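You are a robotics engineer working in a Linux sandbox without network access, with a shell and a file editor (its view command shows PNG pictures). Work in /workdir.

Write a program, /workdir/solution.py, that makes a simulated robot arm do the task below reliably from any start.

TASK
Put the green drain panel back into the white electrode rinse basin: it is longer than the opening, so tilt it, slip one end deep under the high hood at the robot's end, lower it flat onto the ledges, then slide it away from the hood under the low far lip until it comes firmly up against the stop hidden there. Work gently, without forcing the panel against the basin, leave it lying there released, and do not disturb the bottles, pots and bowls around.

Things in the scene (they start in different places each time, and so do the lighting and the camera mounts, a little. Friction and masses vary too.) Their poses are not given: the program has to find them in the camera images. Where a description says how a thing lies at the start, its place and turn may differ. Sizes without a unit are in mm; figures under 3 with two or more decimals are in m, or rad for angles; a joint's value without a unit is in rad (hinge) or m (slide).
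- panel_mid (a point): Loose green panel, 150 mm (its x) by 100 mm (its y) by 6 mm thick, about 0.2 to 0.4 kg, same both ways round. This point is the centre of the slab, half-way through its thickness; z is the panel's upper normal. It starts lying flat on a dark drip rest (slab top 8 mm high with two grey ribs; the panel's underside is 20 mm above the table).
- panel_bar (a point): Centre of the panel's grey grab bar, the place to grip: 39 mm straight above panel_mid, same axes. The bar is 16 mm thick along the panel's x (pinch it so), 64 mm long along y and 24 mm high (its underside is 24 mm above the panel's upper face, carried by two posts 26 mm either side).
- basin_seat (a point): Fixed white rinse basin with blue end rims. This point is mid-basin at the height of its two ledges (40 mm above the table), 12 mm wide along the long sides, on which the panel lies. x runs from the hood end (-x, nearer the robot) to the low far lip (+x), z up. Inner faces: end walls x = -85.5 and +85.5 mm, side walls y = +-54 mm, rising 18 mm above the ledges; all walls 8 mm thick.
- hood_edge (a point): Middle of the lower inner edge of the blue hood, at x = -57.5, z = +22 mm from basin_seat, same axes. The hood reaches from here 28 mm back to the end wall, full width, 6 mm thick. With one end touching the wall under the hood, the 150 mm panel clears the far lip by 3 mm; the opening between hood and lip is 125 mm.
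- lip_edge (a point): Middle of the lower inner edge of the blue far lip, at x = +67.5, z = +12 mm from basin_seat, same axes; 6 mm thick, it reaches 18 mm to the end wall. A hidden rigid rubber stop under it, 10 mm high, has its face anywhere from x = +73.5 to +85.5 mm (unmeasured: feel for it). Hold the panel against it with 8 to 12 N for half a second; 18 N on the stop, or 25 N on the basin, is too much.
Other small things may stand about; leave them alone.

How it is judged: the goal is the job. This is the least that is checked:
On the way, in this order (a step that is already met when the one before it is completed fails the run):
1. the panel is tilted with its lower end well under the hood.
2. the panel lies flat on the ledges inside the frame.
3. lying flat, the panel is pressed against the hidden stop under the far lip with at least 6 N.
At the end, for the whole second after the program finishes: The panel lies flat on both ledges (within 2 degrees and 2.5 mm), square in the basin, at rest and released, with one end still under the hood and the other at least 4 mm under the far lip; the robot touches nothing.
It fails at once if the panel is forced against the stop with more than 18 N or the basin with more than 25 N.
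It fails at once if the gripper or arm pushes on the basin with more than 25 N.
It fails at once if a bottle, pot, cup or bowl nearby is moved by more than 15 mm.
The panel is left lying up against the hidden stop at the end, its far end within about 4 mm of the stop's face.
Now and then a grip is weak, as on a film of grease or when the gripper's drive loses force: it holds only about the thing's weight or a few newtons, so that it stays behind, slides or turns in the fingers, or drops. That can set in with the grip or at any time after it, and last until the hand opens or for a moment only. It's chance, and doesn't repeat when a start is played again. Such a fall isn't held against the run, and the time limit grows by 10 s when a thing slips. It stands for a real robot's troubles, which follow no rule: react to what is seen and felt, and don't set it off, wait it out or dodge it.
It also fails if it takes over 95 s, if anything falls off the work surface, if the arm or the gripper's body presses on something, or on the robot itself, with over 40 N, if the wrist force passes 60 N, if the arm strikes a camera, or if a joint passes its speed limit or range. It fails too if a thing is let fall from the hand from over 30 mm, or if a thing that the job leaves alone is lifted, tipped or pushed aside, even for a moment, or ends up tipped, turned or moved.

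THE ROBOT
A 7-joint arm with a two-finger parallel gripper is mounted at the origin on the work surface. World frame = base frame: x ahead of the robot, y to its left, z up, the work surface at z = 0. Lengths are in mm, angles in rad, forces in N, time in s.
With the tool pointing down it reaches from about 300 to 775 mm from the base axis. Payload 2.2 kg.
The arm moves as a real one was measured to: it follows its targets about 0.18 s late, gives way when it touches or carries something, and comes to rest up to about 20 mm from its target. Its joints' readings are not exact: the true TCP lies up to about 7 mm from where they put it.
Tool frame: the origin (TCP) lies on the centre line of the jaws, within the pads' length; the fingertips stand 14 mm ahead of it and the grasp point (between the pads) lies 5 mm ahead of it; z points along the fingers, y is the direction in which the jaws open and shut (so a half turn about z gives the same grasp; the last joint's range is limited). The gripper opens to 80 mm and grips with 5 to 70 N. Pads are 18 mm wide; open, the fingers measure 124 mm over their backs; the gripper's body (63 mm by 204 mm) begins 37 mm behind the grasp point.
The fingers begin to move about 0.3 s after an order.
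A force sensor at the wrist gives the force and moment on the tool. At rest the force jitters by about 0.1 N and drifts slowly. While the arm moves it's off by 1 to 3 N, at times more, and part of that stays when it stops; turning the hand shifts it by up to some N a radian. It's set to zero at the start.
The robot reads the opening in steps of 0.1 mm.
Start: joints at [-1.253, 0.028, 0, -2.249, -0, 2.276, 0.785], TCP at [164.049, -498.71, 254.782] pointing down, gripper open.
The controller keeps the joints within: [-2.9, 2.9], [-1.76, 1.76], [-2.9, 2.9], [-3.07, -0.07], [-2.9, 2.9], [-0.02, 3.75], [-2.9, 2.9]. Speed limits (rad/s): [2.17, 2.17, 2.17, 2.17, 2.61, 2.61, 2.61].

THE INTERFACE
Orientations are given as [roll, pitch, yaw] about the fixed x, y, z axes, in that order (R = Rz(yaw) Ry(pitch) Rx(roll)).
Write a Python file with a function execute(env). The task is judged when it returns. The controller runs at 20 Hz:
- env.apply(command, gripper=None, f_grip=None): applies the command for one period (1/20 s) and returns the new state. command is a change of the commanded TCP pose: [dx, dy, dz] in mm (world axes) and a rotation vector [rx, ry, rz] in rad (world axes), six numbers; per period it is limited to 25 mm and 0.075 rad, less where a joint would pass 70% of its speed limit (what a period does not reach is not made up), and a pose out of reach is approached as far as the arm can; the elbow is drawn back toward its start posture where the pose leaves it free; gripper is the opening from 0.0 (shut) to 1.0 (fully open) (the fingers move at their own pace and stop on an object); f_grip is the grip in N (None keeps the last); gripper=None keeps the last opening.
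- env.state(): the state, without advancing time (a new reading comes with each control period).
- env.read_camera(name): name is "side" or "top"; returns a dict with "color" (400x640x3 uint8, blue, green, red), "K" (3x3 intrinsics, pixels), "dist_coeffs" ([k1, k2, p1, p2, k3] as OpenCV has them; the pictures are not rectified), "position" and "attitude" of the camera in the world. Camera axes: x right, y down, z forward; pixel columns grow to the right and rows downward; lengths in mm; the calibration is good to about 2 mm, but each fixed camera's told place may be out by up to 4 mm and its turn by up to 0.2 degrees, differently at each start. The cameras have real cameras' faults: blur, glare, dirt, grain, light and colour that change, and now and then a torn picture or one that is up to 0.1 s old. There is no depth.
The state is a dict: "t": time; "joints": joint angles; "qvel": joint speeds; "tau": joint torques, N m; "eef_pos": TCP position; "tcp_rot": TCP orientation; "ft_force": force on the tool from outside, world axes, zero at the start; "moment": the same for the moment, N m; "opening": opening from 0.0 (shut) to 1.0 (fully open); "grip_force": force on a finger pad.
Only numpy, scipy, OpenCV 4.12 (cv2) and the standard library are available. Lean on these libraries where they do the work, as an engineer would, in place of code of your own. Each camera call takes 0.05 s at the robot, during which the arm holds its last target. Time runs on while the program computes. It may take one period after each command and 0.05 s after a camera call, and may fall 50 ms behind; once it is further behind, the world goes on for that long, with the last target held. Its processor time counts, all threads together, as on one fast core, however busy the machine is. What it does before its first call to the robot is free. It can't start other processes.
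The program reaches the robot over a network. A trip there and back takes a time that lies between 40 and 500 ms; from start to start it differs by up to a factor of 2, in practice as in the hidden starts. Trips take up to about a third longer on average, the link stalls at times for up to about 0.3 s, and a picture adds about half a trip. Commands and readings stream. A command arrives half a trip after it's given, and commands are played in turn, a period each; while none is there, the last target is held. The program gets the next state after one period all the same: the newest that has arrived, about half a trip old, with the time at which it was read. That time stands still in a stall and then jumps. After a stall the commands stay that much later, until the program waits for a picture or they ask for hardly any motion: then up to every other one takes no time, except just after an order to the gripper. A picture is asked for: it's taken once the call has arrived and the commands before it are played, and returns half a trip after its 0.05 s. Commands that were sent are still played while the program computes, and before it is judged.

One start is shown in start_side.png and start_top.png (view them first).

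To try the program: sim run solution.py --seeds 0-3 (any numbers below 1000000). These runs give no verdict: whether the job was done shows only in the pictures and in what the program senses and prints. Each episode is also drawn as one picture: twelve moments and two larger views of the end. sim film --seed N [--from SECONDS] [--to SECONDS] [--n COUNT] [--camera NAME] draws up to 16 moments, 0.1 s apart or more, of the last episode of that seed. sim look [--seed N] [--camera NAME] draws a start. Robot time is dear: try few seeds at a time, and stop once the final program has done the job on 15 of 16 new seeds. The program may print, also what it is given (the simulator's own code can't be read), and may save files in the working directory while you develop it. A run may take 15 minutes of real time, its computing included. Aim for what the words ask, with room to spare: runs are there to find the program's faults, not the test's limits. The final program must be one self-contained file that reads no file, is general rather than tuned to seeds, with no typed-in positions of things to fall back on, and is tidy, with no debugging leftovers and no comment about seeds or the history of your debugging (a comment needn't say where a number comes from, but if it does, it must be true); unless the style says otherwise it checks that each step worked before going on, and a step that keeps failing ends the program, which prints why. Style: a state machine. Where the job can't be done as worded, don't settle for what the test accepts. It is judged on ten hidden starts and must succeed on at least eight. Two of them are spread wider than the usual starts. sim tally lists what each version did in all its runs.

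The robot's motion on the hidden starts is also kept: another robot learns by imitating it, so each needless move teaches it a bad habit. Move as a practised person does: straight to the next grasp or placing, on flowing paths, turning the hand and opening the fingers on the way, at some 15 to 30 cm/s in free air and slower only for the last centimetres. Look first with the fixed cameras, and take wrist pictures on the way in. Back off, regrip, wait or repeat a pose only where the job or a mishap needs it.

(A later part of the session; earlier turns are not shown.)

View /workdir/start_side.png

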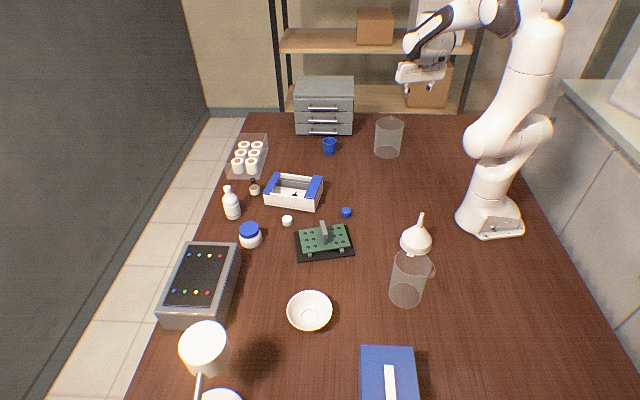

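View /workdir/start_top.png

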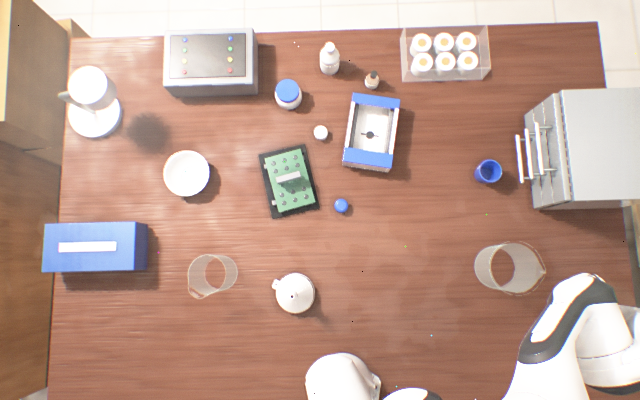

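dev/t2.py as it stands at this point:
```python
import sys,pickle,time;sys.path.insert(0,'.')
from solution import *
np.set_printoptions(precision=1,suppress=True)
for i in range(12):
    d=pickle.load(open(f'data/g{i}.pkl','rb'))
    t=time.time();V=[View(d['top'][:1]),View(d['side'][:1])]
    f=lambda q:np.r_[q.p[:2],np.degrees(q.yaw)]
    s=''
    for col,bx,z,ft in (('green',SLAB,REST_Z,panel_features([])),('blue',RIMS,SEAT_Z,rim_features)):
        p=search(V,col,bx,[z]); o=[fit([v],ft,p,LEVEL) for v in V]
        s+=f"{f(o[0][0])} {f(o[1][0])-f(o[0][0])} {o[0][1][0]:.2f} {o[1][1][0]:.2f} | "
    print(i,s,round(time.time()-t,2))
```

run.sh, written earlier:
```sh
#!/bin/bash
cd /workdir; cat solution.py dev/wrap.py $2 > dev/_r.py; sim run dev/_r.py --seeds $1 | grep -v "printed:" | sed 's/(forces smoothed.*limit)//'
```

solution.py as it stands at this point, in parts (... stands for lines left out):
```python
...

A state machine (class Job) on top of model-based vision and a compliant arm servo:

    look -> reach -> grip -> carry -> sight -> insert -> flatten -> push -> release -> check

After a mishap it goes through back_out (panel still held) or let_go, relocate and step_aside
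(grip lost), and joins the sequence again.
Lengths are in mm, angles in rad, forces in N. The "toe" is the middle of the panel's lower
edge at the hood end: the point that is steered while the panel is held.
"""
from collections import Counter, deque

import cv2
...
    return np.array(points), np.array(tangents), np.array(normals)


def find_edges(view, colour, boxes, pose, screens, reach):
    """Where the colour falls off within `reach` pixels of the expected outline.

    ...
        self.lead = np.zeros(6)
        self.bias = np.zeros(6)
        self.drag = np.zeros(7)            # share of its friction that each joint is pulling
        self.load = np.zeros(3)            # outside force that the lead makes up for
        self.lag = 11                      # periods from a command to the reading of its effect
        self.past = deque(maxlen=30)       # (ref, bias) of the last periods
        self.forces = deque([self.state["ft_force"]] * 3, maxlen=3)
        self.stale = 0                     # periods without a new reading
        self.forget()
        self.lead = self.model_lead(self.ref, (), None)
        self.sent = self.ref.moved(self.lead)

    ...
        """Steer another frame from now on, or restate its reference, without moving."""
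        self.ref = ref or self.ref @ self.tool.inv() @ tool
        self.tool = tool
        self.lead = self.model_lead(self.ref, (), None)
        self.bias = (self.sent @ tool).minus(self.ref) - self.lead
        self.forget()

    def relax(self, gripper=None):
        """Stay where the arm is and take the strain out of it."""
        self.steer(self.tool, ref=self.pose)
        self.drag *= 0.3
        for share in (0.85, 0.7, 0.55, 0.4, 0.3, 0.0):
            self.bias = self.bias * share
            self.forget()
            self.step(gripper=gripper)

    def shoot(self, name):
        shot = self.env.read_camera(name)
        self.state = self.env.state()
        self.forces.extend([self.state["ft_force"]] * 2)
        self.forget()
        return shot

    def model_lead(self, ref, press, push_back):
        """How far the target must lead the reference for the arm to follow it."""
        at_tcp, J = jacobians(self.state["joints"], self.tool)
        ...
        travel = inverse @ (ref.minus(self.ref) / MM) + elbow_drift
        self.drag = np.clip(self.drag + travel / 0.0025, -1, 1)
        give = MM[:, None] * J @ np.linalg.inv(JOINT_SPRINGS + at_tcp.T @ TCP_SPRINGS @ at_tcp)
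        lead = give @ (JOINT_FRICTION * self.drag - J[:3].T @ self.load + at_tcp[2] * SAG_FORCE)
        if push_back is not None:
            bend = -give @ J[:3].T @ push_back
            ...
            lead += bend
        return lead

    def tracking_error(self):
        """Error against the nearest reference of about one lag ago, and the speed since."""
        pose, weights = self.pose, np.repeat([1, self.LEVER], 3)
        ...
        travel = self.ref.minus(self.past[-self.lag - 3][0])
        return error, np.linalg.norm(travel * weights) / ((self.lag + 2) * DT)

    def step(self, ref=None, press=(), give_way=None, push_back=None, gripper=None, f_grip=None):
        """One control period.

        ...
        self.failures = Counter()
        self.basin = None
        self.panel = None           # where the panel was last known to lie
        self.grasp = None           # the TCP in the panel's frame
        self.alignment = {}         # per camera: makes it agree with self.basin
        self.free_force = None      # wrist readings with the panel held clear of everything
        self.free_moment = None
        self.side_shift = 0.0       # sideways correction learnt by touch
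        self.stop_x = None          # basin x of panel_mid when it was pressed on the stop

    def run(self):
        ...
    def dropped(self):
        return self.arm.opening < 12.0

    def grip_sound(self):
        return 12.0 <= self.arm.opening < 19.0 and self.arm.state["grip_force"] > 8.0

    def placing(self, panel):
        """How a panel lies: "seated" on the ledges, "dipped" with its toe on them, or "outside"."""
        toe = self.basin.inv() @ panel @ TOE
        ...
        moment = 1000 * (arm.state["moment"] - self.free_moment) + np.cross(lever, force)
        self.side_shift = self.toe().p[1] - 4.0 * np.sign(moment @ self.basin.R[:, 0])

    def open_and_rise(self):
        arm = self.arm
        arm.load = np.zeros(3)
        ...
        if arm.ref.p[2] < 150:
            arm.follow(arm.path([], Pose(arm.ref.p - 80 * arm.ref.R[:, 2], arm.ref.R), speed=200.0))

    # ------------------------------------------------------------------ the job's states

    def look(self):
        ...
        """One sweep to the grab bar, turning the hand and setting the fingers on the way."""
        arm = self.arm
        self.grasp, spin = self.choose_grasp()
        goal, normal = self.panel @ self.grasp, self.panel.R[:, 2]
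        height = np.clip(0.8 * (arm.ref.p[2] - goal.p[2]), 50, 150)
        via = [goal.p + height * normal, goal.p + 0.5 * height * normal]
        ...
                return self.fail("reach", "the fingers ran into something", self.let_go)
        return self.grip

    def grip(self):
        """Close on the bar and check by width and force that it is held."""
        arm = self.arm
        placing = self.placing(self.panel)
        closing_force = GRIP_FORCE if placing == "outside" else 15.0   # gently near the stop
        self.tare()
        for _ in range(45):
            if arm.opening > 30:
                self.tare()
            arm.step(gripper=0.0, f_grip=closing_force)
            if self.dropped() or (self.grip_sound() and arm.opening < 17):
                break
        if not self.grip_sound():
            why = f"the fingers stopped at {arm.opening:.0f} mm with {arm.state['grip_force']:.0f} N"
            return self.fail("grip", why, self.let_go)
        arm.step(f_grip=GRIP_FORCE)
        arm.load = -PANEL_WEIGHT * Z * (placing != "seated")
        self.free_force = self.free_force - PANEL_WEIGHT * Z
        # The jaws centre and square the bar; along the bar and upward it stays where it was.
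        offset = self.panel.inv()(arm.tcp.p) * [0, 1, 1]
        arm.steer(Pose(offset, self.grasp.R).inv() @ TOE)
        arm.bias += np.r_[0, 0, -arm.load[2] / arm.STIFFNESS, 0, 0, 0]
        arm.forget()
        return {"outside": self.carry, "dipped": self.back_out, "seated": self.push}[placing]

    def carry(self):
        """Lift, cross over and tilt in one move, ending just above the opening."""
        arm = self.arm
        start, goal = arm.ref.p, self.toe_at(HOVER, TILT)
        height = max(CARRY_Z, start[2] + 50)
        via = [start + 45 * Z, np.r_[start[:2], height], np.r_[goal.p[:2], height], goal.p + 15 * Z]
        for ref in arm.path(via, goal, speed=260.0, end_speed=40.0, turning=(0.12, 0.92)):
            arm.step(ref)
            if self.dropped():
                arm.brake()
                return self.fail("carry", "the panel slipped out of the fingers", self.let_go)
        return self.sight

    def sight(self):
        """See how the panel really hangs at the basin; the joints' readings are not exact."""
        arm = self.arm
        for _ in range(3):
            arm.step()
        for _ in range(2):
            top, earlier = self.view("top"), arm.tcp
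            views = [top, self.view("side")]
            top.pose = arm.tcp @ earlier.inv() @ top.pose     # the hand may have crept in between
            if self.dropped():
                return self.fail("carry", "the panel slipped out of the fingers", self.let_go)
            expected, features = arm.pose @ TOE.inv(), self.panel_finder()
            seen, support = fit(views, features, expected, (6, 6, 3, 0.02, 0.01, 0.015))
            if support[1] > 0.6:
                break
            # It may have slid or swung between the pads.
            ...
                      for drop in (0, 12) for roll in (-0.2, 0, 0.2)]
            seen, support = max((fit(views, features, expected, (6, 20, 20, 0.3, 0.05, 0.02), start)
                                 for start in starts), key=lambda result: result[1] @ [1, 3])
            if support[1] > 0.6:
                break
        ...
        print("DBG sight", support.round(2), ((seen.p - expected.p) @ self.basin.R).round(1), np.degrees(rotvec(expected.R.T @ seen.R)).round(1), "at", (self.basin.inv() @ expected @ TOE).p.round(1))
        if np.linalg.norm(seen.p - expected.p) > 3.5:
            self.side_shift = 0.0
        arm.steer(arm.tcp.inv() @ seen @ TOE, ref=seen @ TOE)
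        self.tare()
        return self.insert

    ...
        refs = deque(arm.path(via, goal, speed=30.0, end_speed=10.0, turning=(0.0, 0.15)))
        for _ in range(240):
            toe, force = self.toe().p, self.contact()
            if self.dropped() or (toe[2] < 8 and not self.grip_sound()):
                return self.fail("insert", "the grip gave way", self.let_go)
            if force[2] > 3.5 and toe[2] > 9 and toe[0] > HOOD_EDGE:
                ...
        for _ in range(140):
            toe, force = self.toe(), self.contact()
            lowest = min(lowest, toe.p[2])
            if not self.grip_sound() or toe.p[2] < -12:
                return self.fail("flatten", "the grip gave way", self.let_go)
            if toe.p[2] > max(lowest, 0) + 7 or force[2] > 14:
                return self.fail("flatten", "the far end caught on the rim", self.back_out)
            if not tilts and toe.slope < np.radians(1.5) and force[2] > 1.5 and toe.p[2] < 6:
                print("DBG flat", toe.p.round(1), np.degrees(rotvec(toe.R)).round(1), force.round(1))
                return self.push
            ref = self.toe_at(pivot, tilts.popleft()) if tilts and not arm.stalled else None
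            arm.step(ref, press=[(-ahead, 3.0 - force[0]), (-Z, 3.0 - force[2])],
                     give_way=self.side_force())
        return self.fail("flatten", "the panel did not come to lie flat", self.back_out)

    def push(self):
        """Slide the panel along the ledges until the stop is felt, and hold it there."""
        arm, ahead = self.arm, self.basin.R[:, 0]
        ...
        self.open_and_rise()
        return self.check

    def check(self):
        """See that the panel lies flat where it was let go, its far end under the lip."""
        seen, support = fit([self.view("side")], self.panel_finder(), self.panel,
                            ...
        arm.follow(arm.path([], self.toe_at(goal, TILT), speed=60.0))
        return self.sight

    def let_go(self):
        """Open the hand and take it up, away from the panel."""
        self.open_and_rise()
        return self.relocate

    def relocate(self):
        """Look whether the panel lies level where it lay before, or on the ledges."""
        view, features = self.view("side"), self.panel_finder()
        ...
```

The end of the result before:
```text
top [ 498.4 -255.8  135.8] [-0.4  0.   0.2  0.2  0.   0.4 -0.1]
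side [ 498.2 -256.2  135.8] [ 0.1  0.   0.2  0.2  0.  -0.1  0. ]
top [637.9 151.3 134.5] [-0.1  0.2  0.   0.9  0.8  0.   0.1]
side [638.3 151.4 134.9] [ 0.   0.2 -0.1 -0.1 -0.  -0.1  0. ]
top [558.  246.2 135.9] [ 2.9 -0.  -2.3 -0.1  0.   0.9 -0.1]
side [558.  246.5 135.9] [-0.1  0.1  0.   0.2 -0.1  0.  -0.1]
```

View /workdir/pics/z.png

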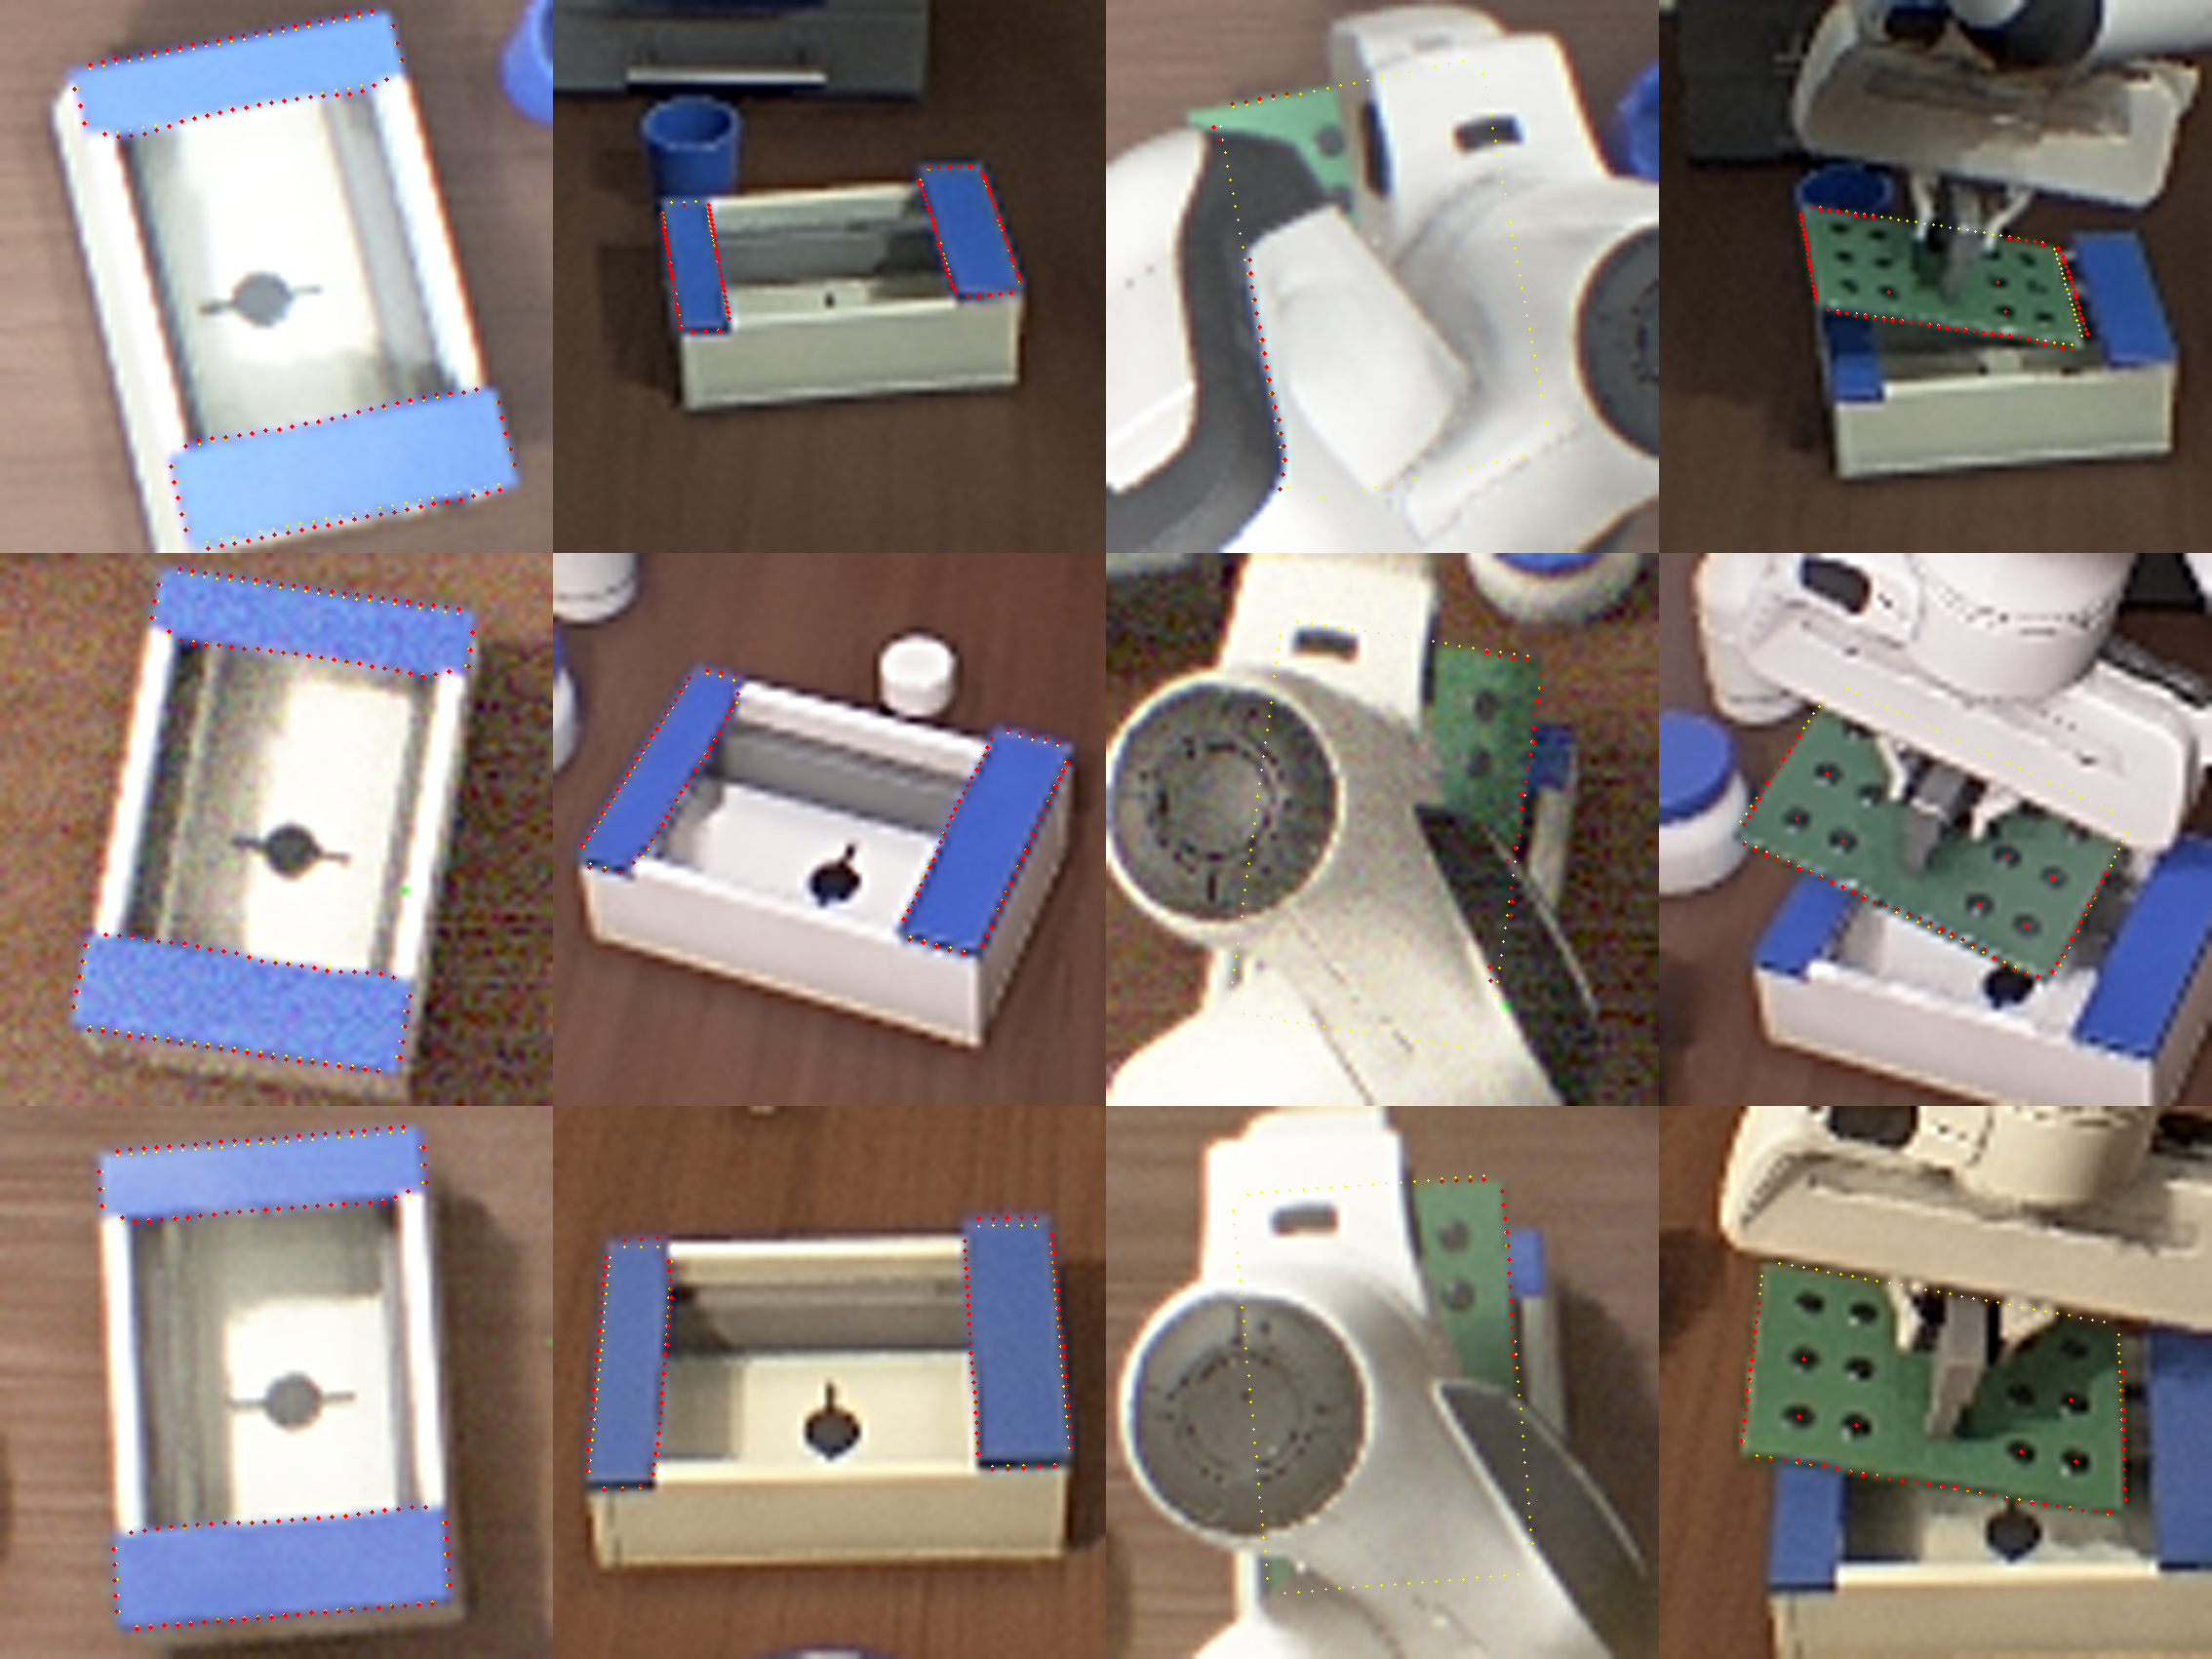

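```bash
cd /workdir; cat > dev/ed.py <<'E'
class Ed:
    def __init__(s): s.t=open('/workdir/solution.py').read()
    def rep(s,a,b):
        assert s.t.count(a)==1,(s.t.count(a),a); s.t=s.t.replace(a,b)
    def blk(s,a,b,new):
        i=s.t.index(a); j=s.t.index(b,i+1); s.t=s.t[:i]+new+s.t[j:]
    def save(s): open('/workdir/solution.py','w').write(s.t)
E
python3 - <<'E'
import sys;sys.path.insert(0,'dev')
from ed import Ed
e=Ed()
e.rep("from collections import Counter, deque","from collections import Counter, deque, namedtuple")
e.blk("def find_edges","LEVEL = ",'''# Model points, the image directions along which they were measured, the pixels found,
# which of them are edge points, and how many were looked for.
Found = namedtuple("Found", "points directions pixels is_edge sought")


def find_edges(view, colour, boxes, pose, screens, reach):
    """Where the colour ends, within `reach` pixels of the expected outline."""
    points, tangents, normals = outline(boxes, pose.inv()(view.pose.p))
    visible = view.sees(pose(points), screens)
    points, tangents, normals = points[visible], tangents[visible], normals[visible]
    uv = view.project(pose(points))
    if not len(points):
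        return Found(points, uv, uv, np.zeros(0), 0)
    along = view.project(pose(points + tangents)) - uv
    along /= np.linalg.norm(along, axis=1, keepdims=True)
    out = np.c_[along[:, 1], -along[:, 0]]
    out *= np.sign(np.sum(out * (view.project(pose(points + normals)) - uv), 1))[:, None]
    steps = np.arange(-reach - 2, reach + 1.01, 0.25)
    grid = (uv[:, None, None] + steps[:, None, None] * out[:, None, None]
            + np.linspace(-1.5, 1.5, 4)[:, None] * along[:, None, None])
    profile = map_coordinates(view.maps[colour], [grid[..., 1], grid[..., 0]],
                              order=1, mode="nearest").mean(2)
    fall, steps = profile[:, 4:-8] - profile[:, 12:], steps[8:-4]
    peak, height = fall.argmax(1), fall.max(1)
    inside = profile[np.arange(len(peak)), peak]       # two pixels short of the edge
    weight = np.clip(fall - 0.7 * height[:, None], 0, None) * (abs(steps - steps[peak, None]) < 1.6)
    offset = weight @ steps / (weight.sum(1) + 1e-9)
    good = ((height > max(0.3 * np.sort(height)[-3:].mean(), 5))
            & (inside > max(0.4 * np.sort(inside)[-3:].mean(), 5))
            & (peak > 0) & (peak < len(steps) - 1))
    pixels = uv + offset[:, None] * out
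    return Found(points[good], out[good], pixels[good], np.ones(good.sum()), len(points))


def find_holes(view, pose, screens, reach):
    """The panel's drain holes near their expected places; each weighs as four edge points."""
    radius, span = 9, int(min(3 * reach, 9))
    x, y = np.mgrid[-radius:radius + 1, -radius:radius + 1]
    template = cv2.GaussianBlur(np.float32(np.hypot(x, y) > HOLE_RADIUS), (0, 0), 2.5)
    offsets = np.arange(-radius - span, radius + span + 1.0)
    clear = np.ones(len(HOLES), bool)
    for rim in (7 * X, -7 * X, 7 * Y, -7 * Y):
        clear &= view.sees(pose(HOLES + rim), screens)
    points, pixels = [], []
    for hole in HOLES[clear]:
        patch = view.rectify("green", pose @ Pose(hole), offsets, offsets)
        match = cv2.matchTemplate(patch, template, cv2.TM_CCOEFF_NORMED)
        _, score, _, (i, j) = cv2.minMaxLoc(match)
        if score > 0.6 and 0 < min(i, j) and max(i, j) < 2 * span and np.median(patch) > 10:
            peak = cv2.moments(np.clip(match - 0.85 * score, 0, None))
            shift = np.array([peak["m10"], peak["m01"]]) / peak["m00"] - span
            points.append(hole)
            pixels.append(view.project(pose(hole + np.r_[shift, 0])[None])[0])
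    return Found(np.repeat(np.reshape(points, (-1, 3)), 4, 0), np.tile(np.eye(2), (2 * len(points), 1)),
                 np.repeat(np.reshape(pixels, (-1, 2)), 4, 0), np.zeros(4 * len(points)), 4 * clear.sum())


def fit(views, features, prior, sigma, start=None, reaches=(5, 3, 2)):
    """Refine a pose on image features; `sigma` says how far it may stray from the prior.

    Blur makes coloured shapes look a little fat or thin, so each view's edges may bleed outward.
    Returns the pose and, for each view, the share of the features looked for that agree with it.
    """
    sigma = np.array(sigma, float)
    free = sigma > 0
    n = free.sum()

    def pose_at(x):
        twist = np.zeros(6)
        twist[free] = x[:n] * sigma[free]
        return prior @ Pose(twist[:3], turn(twist[3:]))

    def misfits(x):
        pose = pose_at(x)
        return [np.sum((view.project(pose(f.points)) - f.pixels) * f.directions, axis=1)
                + 0.4 * bleed * f.is_edge for view, f, bleed in zip(views, found, x[n:])]

    def residuals(x):
        r = np.concatenate(misfits(x))
        return np.r_[np.sign(r) * scale * np.sqrt(np.log1p((r / scale) ** 2)), x]

    x = np.r_[(prior.inv() @ (start or prior)).minus(Pose())[free] / sigma[free], np.zeros(len(views))]
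    for reach in reaches:
        found, scale = [features(view, pose_at(x), reach) for view in views], reach / 4
        x = least_squares(residuals, x, max_nfev=8, xtol=1e-3, ftol=1e-3).x
    return pose_at(x), np.array([np.sum(abs(r) < 1) / max(f.sought, 20) for r, f in zip(misfits(x), found)])


def rim_features(view, pose, reach):
    return find_edges(view, "blue", RIMS, pose, [], reach)


def panel_features(screens):
    def features(view, pose, reach):
        hiding = screens + [(pose, BAR)]
        edges = find_edges(view, "green", SLAB, pose, hiding, reach)
        holes = find_holes(view, pose, hiding, reach)
        return Found(*map(np.concatenate, zip(edges[:4], holes[:4])), edges.sought + holes.sought)
    return features


''')
# ---- arm
e.rep("        self.load = np.zeros(3)            # outside force that the lead makes up for\n",
      "        self.load = np.zeros(3)            # weight of the held thing\n        self.thrust = np.zeros(3)          # force to exert at the steered point\n")
e.t=e.t.replace("self.model_lead(self.ref, (), None)","self.model_lead(self.ref)")
e.rep("def model_lead(self, ref, press, push_back):","def model_lead(self, ref):")
e.blk("        lead = give @ (JOINT","    def tracking_error",'''        return give @ (JOINT_FRICTION * self.drag + J[:3].T @ self.thrust
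                       + at_tcp[:3].T @ (SAG_FORCE * Z - self.load))

''')
e.blk("    def relax(","    def shoot",'''    def relax(self, gripper=None):
        """After a contact: stay where the arm has stopped and take the strain out of it."""
        self.thrust = np.zeros(3)
        self.drag *= 0.3
        self.steer(self.tool, ref=self.pose)
        strain = self.bias
        for share in 1 - smoothstep(np.arange(1, 8) / 7):
            self.bias = strain * share
            self.step(hold=True, gripper=gripper)
        self.forget()

''')
e.blk("    def step(self","    def path(",'''    def step(self, ref=None, press=(), give_way=None, hold=False, gripper=None, f_grip=None):
        """One control period.

        press: (direction, missing force) pairs, the axes along which force rules, not position.
        give_way: a force to yield to. hold: leave the bias as it is.
        """
        ref = ref or self.ref
        self.lead += 0.4 * (self.model_lead(ref) - self.lead)
        self.ref = ref
        if not (self.stalled or hold):
            error, speed = self.tracking_error()
            under_way = self.bias - self.past[-self.lag][1]
            rate = (np.clip(error, -10, 10) - under_way) * 2.0 / (1 + (speed / 100) ** 2)
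            for direction, missing in press:
                wanted = 3.0 * (missing / self.STIFFNESS - under_way[:3] @ direction)
                rate[:3] += (np.clip(wanted, -20, 20) - rate[:3] @ direction) * direction
            if give_way is not None:
                rate[:3] += 2.0 * give_way / self.STIFFNESS
            self.bias = self.bias + rate * DT
        self.past.append((ref, self.bias))
        command = (ref.moved(self.lead + self.bias) @ self.tool.inv()).minus(self.sent)
        command /= max(1, np.linalg.norm(command[:3]) / 20, np.linalg.norm(command[3:]) / 0.074)
        then = self.state["t"]
        self.state = self.env.apply(command, gripper=gripper, f_grip=f_grip)
        self.sent = self.sent.moved(command)
        self.stale = self.stale + 1 if self.state["t"] <= then else 0
        self.forces.append(self.state["ft_force"])

''')
# ---- job
e.rep("        self.side_shift = 0.0       # sideways","        self.reading_error = 0.0    # along the panel's x at the basin: TCP as read minus true\n        self.side_shift = 0.0       # sideways")
e.blk("    def grip_sound","    def placing",'''    def pinched(self):
        return 12.0 <= self.arm.opening < 19.0

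    def weak(self):
        return self.arm.state["grip_force"] < 0.5 * GRIP_FORCE

''')
e.blk("    def open_and_rise","    # ------------------------------------------------------------------ the job's",'''    def open_hand(self):
        arm = self.arm
        arm.load = np.zeros(3)
        arm.relax(gripper=OPEN)
        arm.steer(Pose())
        for _ in range(30):
            if arm.opening > 19:
                break
            arm.step(hold=True, gripper=OPEN)

    def rise(self):
        arm = self.arm
        arm.follow(arm.path([], Pose(arm.ref.p - 80 * arm.ref.R[:, 2], arm.ref.R), speed=200.0), OPEN)

''')
e.rep("goal, normal = self.panel @ self.grasp, self.panel.R[:, 2]","goal, normal = self.panel @ Pose(self.reading_error * X) @ self.grasp, self.panel.R[:, 2]")
e.blk("    def grip(self)","    def sight(",'''    def grip(self):
        """Close on the bar and check by width and force that it is held."""
        arm = self.arm
        placing = self.placing(self.panel)
        force = GRIP_FORCE if placing == "outside" else 15.0   # close gently inside the basin
        for _ in range(50):
            if arm.opening > 24:
                self.tare()
            if self.pinched() and arm.state["grip_force"] > 8:
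                force = GRIP_FORCE
            arm.step(hold=arm.opening < 24, gripper=0.0, f_grip=force)
            if self.dropped() or (self.pinched() and not self.weak()):
                break
        if not self.pinched():
            return self.fail("grip", f"the fingers stopped at {arm.opening:.0f} mm", self.let_go)
        if self.weak():
            return self.fail("grip", "the fingers press too weakly", self.regrip)
        self.free_force = self.free_force - PANEL_WEIGHT * Z
        # The jaws centre and square the bar; along the bar and upward it stays where it was.
        offset = np.r_[self.reading_error, self.panel.inv()(arm.tcp.p)[1:]]
        arm.steer(Pose(offset, self.grasp.R).inv() @ TOE, ref=arm.tcp @ Pose(offset, self.grasp.R).inv() @ TOE)
        arm.load = -PANEL_WEIGHT * Z
        return {"outside": self.carry, "dipped": self.back_out, "seated": self.slide}[placing]

    def carry(self):
        """Lift, cross over and tilt in one move, ending just above the opening."""
        arm = self.arm
        self.lifted_from = arm.ref
        start, goal = arm.ref.p, self.toe_at(HOVER, TILT)
        height = max(CARRY_Z, start[2] + 50)
        via = [start + 45 * Z, np.r_[start[:2], height], np.r_[goal.p[:2], height], goal.p + 15 * Z]
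        for ref in arm.path(via, goal, speed=260.0, end_speed=40.0, turning=(0.12, 0.92)):
            arm.step(ref)
            if self.dropped():
                arm.brake()
                return self.fail("carry", "the panel slipped out of the fingers", self.open_aloft)
            if self.weak() and self.pinched() and np.linalg.norm(ref.p - start) < 45:
                arm.brake()
                return self.fail("carry", "the grip went weak on lifting", self.set_down)
        return self.sight

''')
e.rep("        self.grasp = None           # the TCP in the panel's frame\n","        self.grasp = None           # the TCP in the panel's frame\n        self.lifted_from = None     # the toe's pose before the lift\n")
e.blk("            seen, support = fit(views, features, expected, (6, 6, 3","            if support[1] > 0.6",'''            seen, _ = fit(views[1:], features, expected, (6, 8, 2.5, 0.015, 0.005, 0.015))
            seen, support = fit(views, features, expected, (6, 8, 2.5, 0.015, 0.005, 0.015), seen, (3, 2))
''')
e.rep('''            if self.dropped():
                return self.fail("carry", "the panel slipped out of the fingers", self.let_go)
            expected''','''            if self.dropped():
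                return self.fail("carry", "the panel slipped out of the fingers", self.let_go)
            expected''')
e.rep("        arm.steer(arm.tcp.inv() @ seen @ TOE, ref=seen @ TOE)\n","        self.reading_error = np.clip(seen.inv()(arm.tcp.p)[0], -8, 8)\n        arm.steer(arm.tcp.inv() @ seen @ TOE, ref=seen @ TOE)\n")
e.rep("(toe[2] < 8 and not self.grip_sound())","(toe[2] < 8 and not self.pinched())")
e.rep("if not self.grip_sound() or toe.p[2] < -12:","if not self.pinched() or toe.p[2] < -12:")
e.rep("                return self.push\n","                return self.slide\n")
e.blk("    def push(self)","    def check(",'''    def slide(self):
        """Slide the panel along the ledges, away from the hood, until the stop is felt."""
        arm, ahead = self.arm, self.basin.R[:, 0]
        start = self.toe().p
        arm.steer(arm.tool, ref=Pose(arm.pose.p, arm.ref.R))
        goal = self.toe_at([start[0] + 42, start[1], start[2]], 0.005)
        refs = deque(arm.path([], goal, speed=14.0, turning=(0.0, 0.1)))
        sliding = []
        while refs:
            toe, force = self.toe().p, self.contact()
            if self.weak() or toe[2] < start[2] - 6:
                return self.fail("slide", "the grip gave way", self.regrip_seated)
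            if 2.5 < toe[0] - start[0] < 8.0:
                sliding.append(-force[0])
            self.ledge_drag = np.clip(np.median(sliding), -1.5, 2.5) if len(sliding) > 3 else 1.0
            if -force[0] - self.ledge_drag > 2.2:
                return self.press
            arm.step(None if arm.stalled else refs.popleft(), [(-Z, 4.5 - force[2])], self.side_force())
        return self.fail("slide", "the stop was not felt", self.let_go)

    def press(self):
        """Hold the panel against the stop with the asked force for a good half second."""
        arm, ahead = self.arm, self.basin.R[:, 0]
        start = self.toe().p
        # What the target has run ahead of the stopped panel becomes part of the thrust.
        overrun = ((arm.ref.p - arm.pose.p) @ ahead) * ahead
        arm.ref = Pose(arm.ref.p - overrun, arm.ref.R)
        arm.lead[:3] += overrun
        thrust, held_since = STOP_FORCE - 1.0, None
        for period in range(160):
            toe = self.toe().p
            if self.weak() or not self.pinched():
                return self.fail("press", "the grip gave way", self.regrip_seated)
            on_stop = -self.contact()[0] - self.ledge_drag + 0.3
            if abs(on_stop - STOP_FORCE) > 1.4:
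                held_since = None
            elif held_since is None:
                held_since = arm.state["t"]
            elif arm.state["t"] - held_since > 0.45:
                break
            if period > arm.lag + 2 and not arm.stalled:
                thrust = min(thrust + 1.0 * (STOP_FORCE - on_stop) * DT, 16.0)
            arm.thrust = thrust * ahead
            arm.step(hold=True)
            if toe[0] - start[0] > 4:
                arm.thrust = np.zeros(3)
                return self.fail("press", "the panel had only caught, and came free", self.slide)
        else:
            return self.fail("press", "the force on the stop did not settle", self.let_go)
        print("DBG stop", toe.round(1), np.degrees(rotvec(self.toe().R)).round(1), self.contact().round(1), np.round([on_stop, self.ledge_drag, thrust], 1))
        self.panel = self.basin @ Pose(toe * X) @ TOE.inv()
        self.stop_x = toe[0] + PANEL_LENGTH / 2
        return self.release

    def release(self):
        """Ease off the stop, open the fingers and rise."""
        self.open_hand()
        self.rise()
        return self.check

''')
e.rep("        self.stop_x = None ","        self.ledge_drag = 0.0       # force read while the panel slid freely on the ledges\n        self.stop_x = None ")
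e.blk("    def let_go(","    def relocate(",'''    def set_down(self):
        """Put the weakly held panel back where it lay."""
        self.arm.follow(self.arm.path([], self.lifted_from, speed=120.0, end_speed=20.0))
        for _ in range(self.arm.lag):
            self.arm.step()
        return self.let_go if self.dropped() else self.regrip

    def regrip_seated(self):
        self.panel = self.basin @ Pose(self.toe().p * [1, 1, 0]) @ TOE.inv()
        return self.let_go if self.dropped() else self.regrip

    def regrip(self):
        """Open the fingers round the lying panel's bar, to take it anew."""
        arm = self.arm
        self.open_hand()
        goal = self.panel @ Pose(self.reading_error * X) @ self.grasp
        arm.follow(arm.path([], goal, speed=40.0))
        return self.grip

    def open_aloft(self):
        """The hand is empty and already clear of the panel: just open it."""
        self.arm.load = np.zeros(3)
        self.arm.steer(Pose())
        self.arm.step(gripper=OPEN)
        return self.relocate

    def let_go(self):
        """Open the hand and take it up, away from the panel."""
        self.open_hand()
        self.rise()
        return self.relocate

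''')
e.rep("sight -> insert -> flatten -> push -> release -> check","sight -> insert -> flatten\n         -> slide -> press -> release -> check")
e.save()
E
python3 dev/t2.py; dev/run.sh 3-4
```

```text
0 [471.9 -75.5  33. ] [-5.2  2.5  0.3] 1.00 1.00 | [509.4 270.7 -16.6] [-5.9  0.7  0.2] 0.94 1.00 |  0.26
1 [550.9  90.8 -18.9] [ 2.5 -6.7  0. ] 1.00 1.00 | [ 473.  -259.1    8.7] [ 2.5 -4.8  0.1] 1.00 0.99 |  0.24
2 [ 598.  -188.     2.2] [1.6 6.6 0.1] 1.00 1.00 | [619.8 154.3 -14.1] [0.7 5.3 0.1] 0.98 1.00 |  0.21
3 [ 629.4 -226.5   -1.1] [5.9 6.1 1. ] 1.00 0.93 | [482.9 293.8 -14.7] [2.1 1.2 0.4] 1.00 1.00 |  0.24
4 [ 419.7 -276.1  -12.7] [-1.2 -1.4 -0.1] 1.00 0.91 | [537.  246.7   6.1] [-0.9  2.3 -0.2] 0.99 1.00 |  0.23
5 [ 574.6 -201.3   41.1] [2.5 0.9 0. ] 1.00 1.00 | [507.1 273.1  -9.1] [0.8 0.3 0.1] 0.86 0.98 |  0.23
6 [ 553.5 -262.3  -17.4] [-1.7 -5.8  0. ] 1.00 0.97 | [542.9 243.1   9.7] [-2.6 -5.   0.1] 1.00 1.00 |  0.23
7 [ 632.8 -204.6  -36.6] [ 1.   0.8 -0.3] 1.00 0.97 | [603.  254.8  -4.1] [ 1.7  0.4 -0.5] 0.99 1.00 |  0.2
8 [566.3 307.5   7.8] [3.  1.8 0. ] 1.00 0.99 | [ 532.9 -275.8   -9.3] [ 3.2  1.9 -0.2] 0.99 0.99 |  0.23
9 [614.7 125.7 -15.1] [-4.1  7.6  0.5] 0.86 0.99 | [ 620.7 -124.2    9.5] [-3.6 12.7  0.3] 0.77 1.00 |  0.23
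10 [ 447.2 -277.    14.7] [0.3 7.7 0.6] 0.98 0.96 | [616.1 161.2 -12.1] [-2.8  6.5 -0.1] 0.98 1.00 |  0.23
11 [ 612.7 -177.1    1.6] [ 8.3 -2.5 -0.2] 1.00 1.00 | [538.  149.2 -16.2] [ 7.8 -2.5 -0.1] 1.00 1.00 |  0.21
seed 3: ran (22.67 s, 0.34 s of it while the program computed)
  peaks : {'wrist_N': 13.79, 'joint_speed': 0.36}
      0.0 s  look
      0.8 s  reach
      4.5 s  grip
      5.6 s  carry
      8.8 s  sight
    DBG sight [0.51 0.99] [-4.4 -1.3 -1. ] [-0.1  0.  -0.4] at [-39.   -3.8  34. ]
     10.0 s  insert
    DBG wall [-83.5   0.8   4.7] [ 2.1  0.2 -0.3]
     13.3 s  flatten
    DBG flat [-85.2  -2.2  -0. ] [-0.5 -1.2 -0. ] [ 2.  -1.2  3.4]
     15.5 s  slide
     17.7 s  press
    DBG stop [-70.1   1.9   5.1] [ 0.3  1.2 -0.3] [-12.    1.4   8.3] [11.1  1.2  8.5]
     18.8 s  release
     20.7 s  check
    DBG check [0.77] [5.2 2.  2.7] [0.  0.3 0.4] [4.9 0.  3. ]
    Done: the panel lies against the stop.
    LOG 2811_384 lag 10 [537. 248.  40.] 6
seed 4: ran (22.92 s, 0.28 s of it while the program computed)
  peaks : {'wrist_N': 13.1, 'joint_speed': 0.39}
      0.0 s  look
      0.8 s  reach
      5.1 s  grip
      6.2 s  carry
      9.5 s  sight
    DBG sight [0.51 0.86] [-5.9 -7.5 -2. ] [-0.  -0.  -0.8] at [-35.3  -3.7  37.7]
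     10.8 s  insert
    DBG wall [-84.8   0.5   4. ] [ 2.1  0.4 -0.1]
     14.1 s  flatten
    DBG flat [-86.6  -1.4  -2. ] [-0.4 -1.3 -0.2] [ 1.6 -1.   2.5]
     16.3 s  slide
     18.1 s  press
    DBG stop [-75.3   4.    0.9] [ 0.5  0.6 -0.6] [-11.4   0.9   7.8] [11.3  0.4  8.5]
     19.1 s  release
     21.0 s  check
    DBG check [0.87] [0.2 4.8 2.4] [ 0.5 -0.2 -0. ] [-0.3  0.   3. ]
    Done: the panel lies against the stop.
    LOG 2588_246 lag 11 [484. 294.  40.] -15
seed 3 drawn, picture: /workdir/pics/film_21_3.png
seed 4 drawn, picture: /workdir/pics/film_21_4.png
2 run
```

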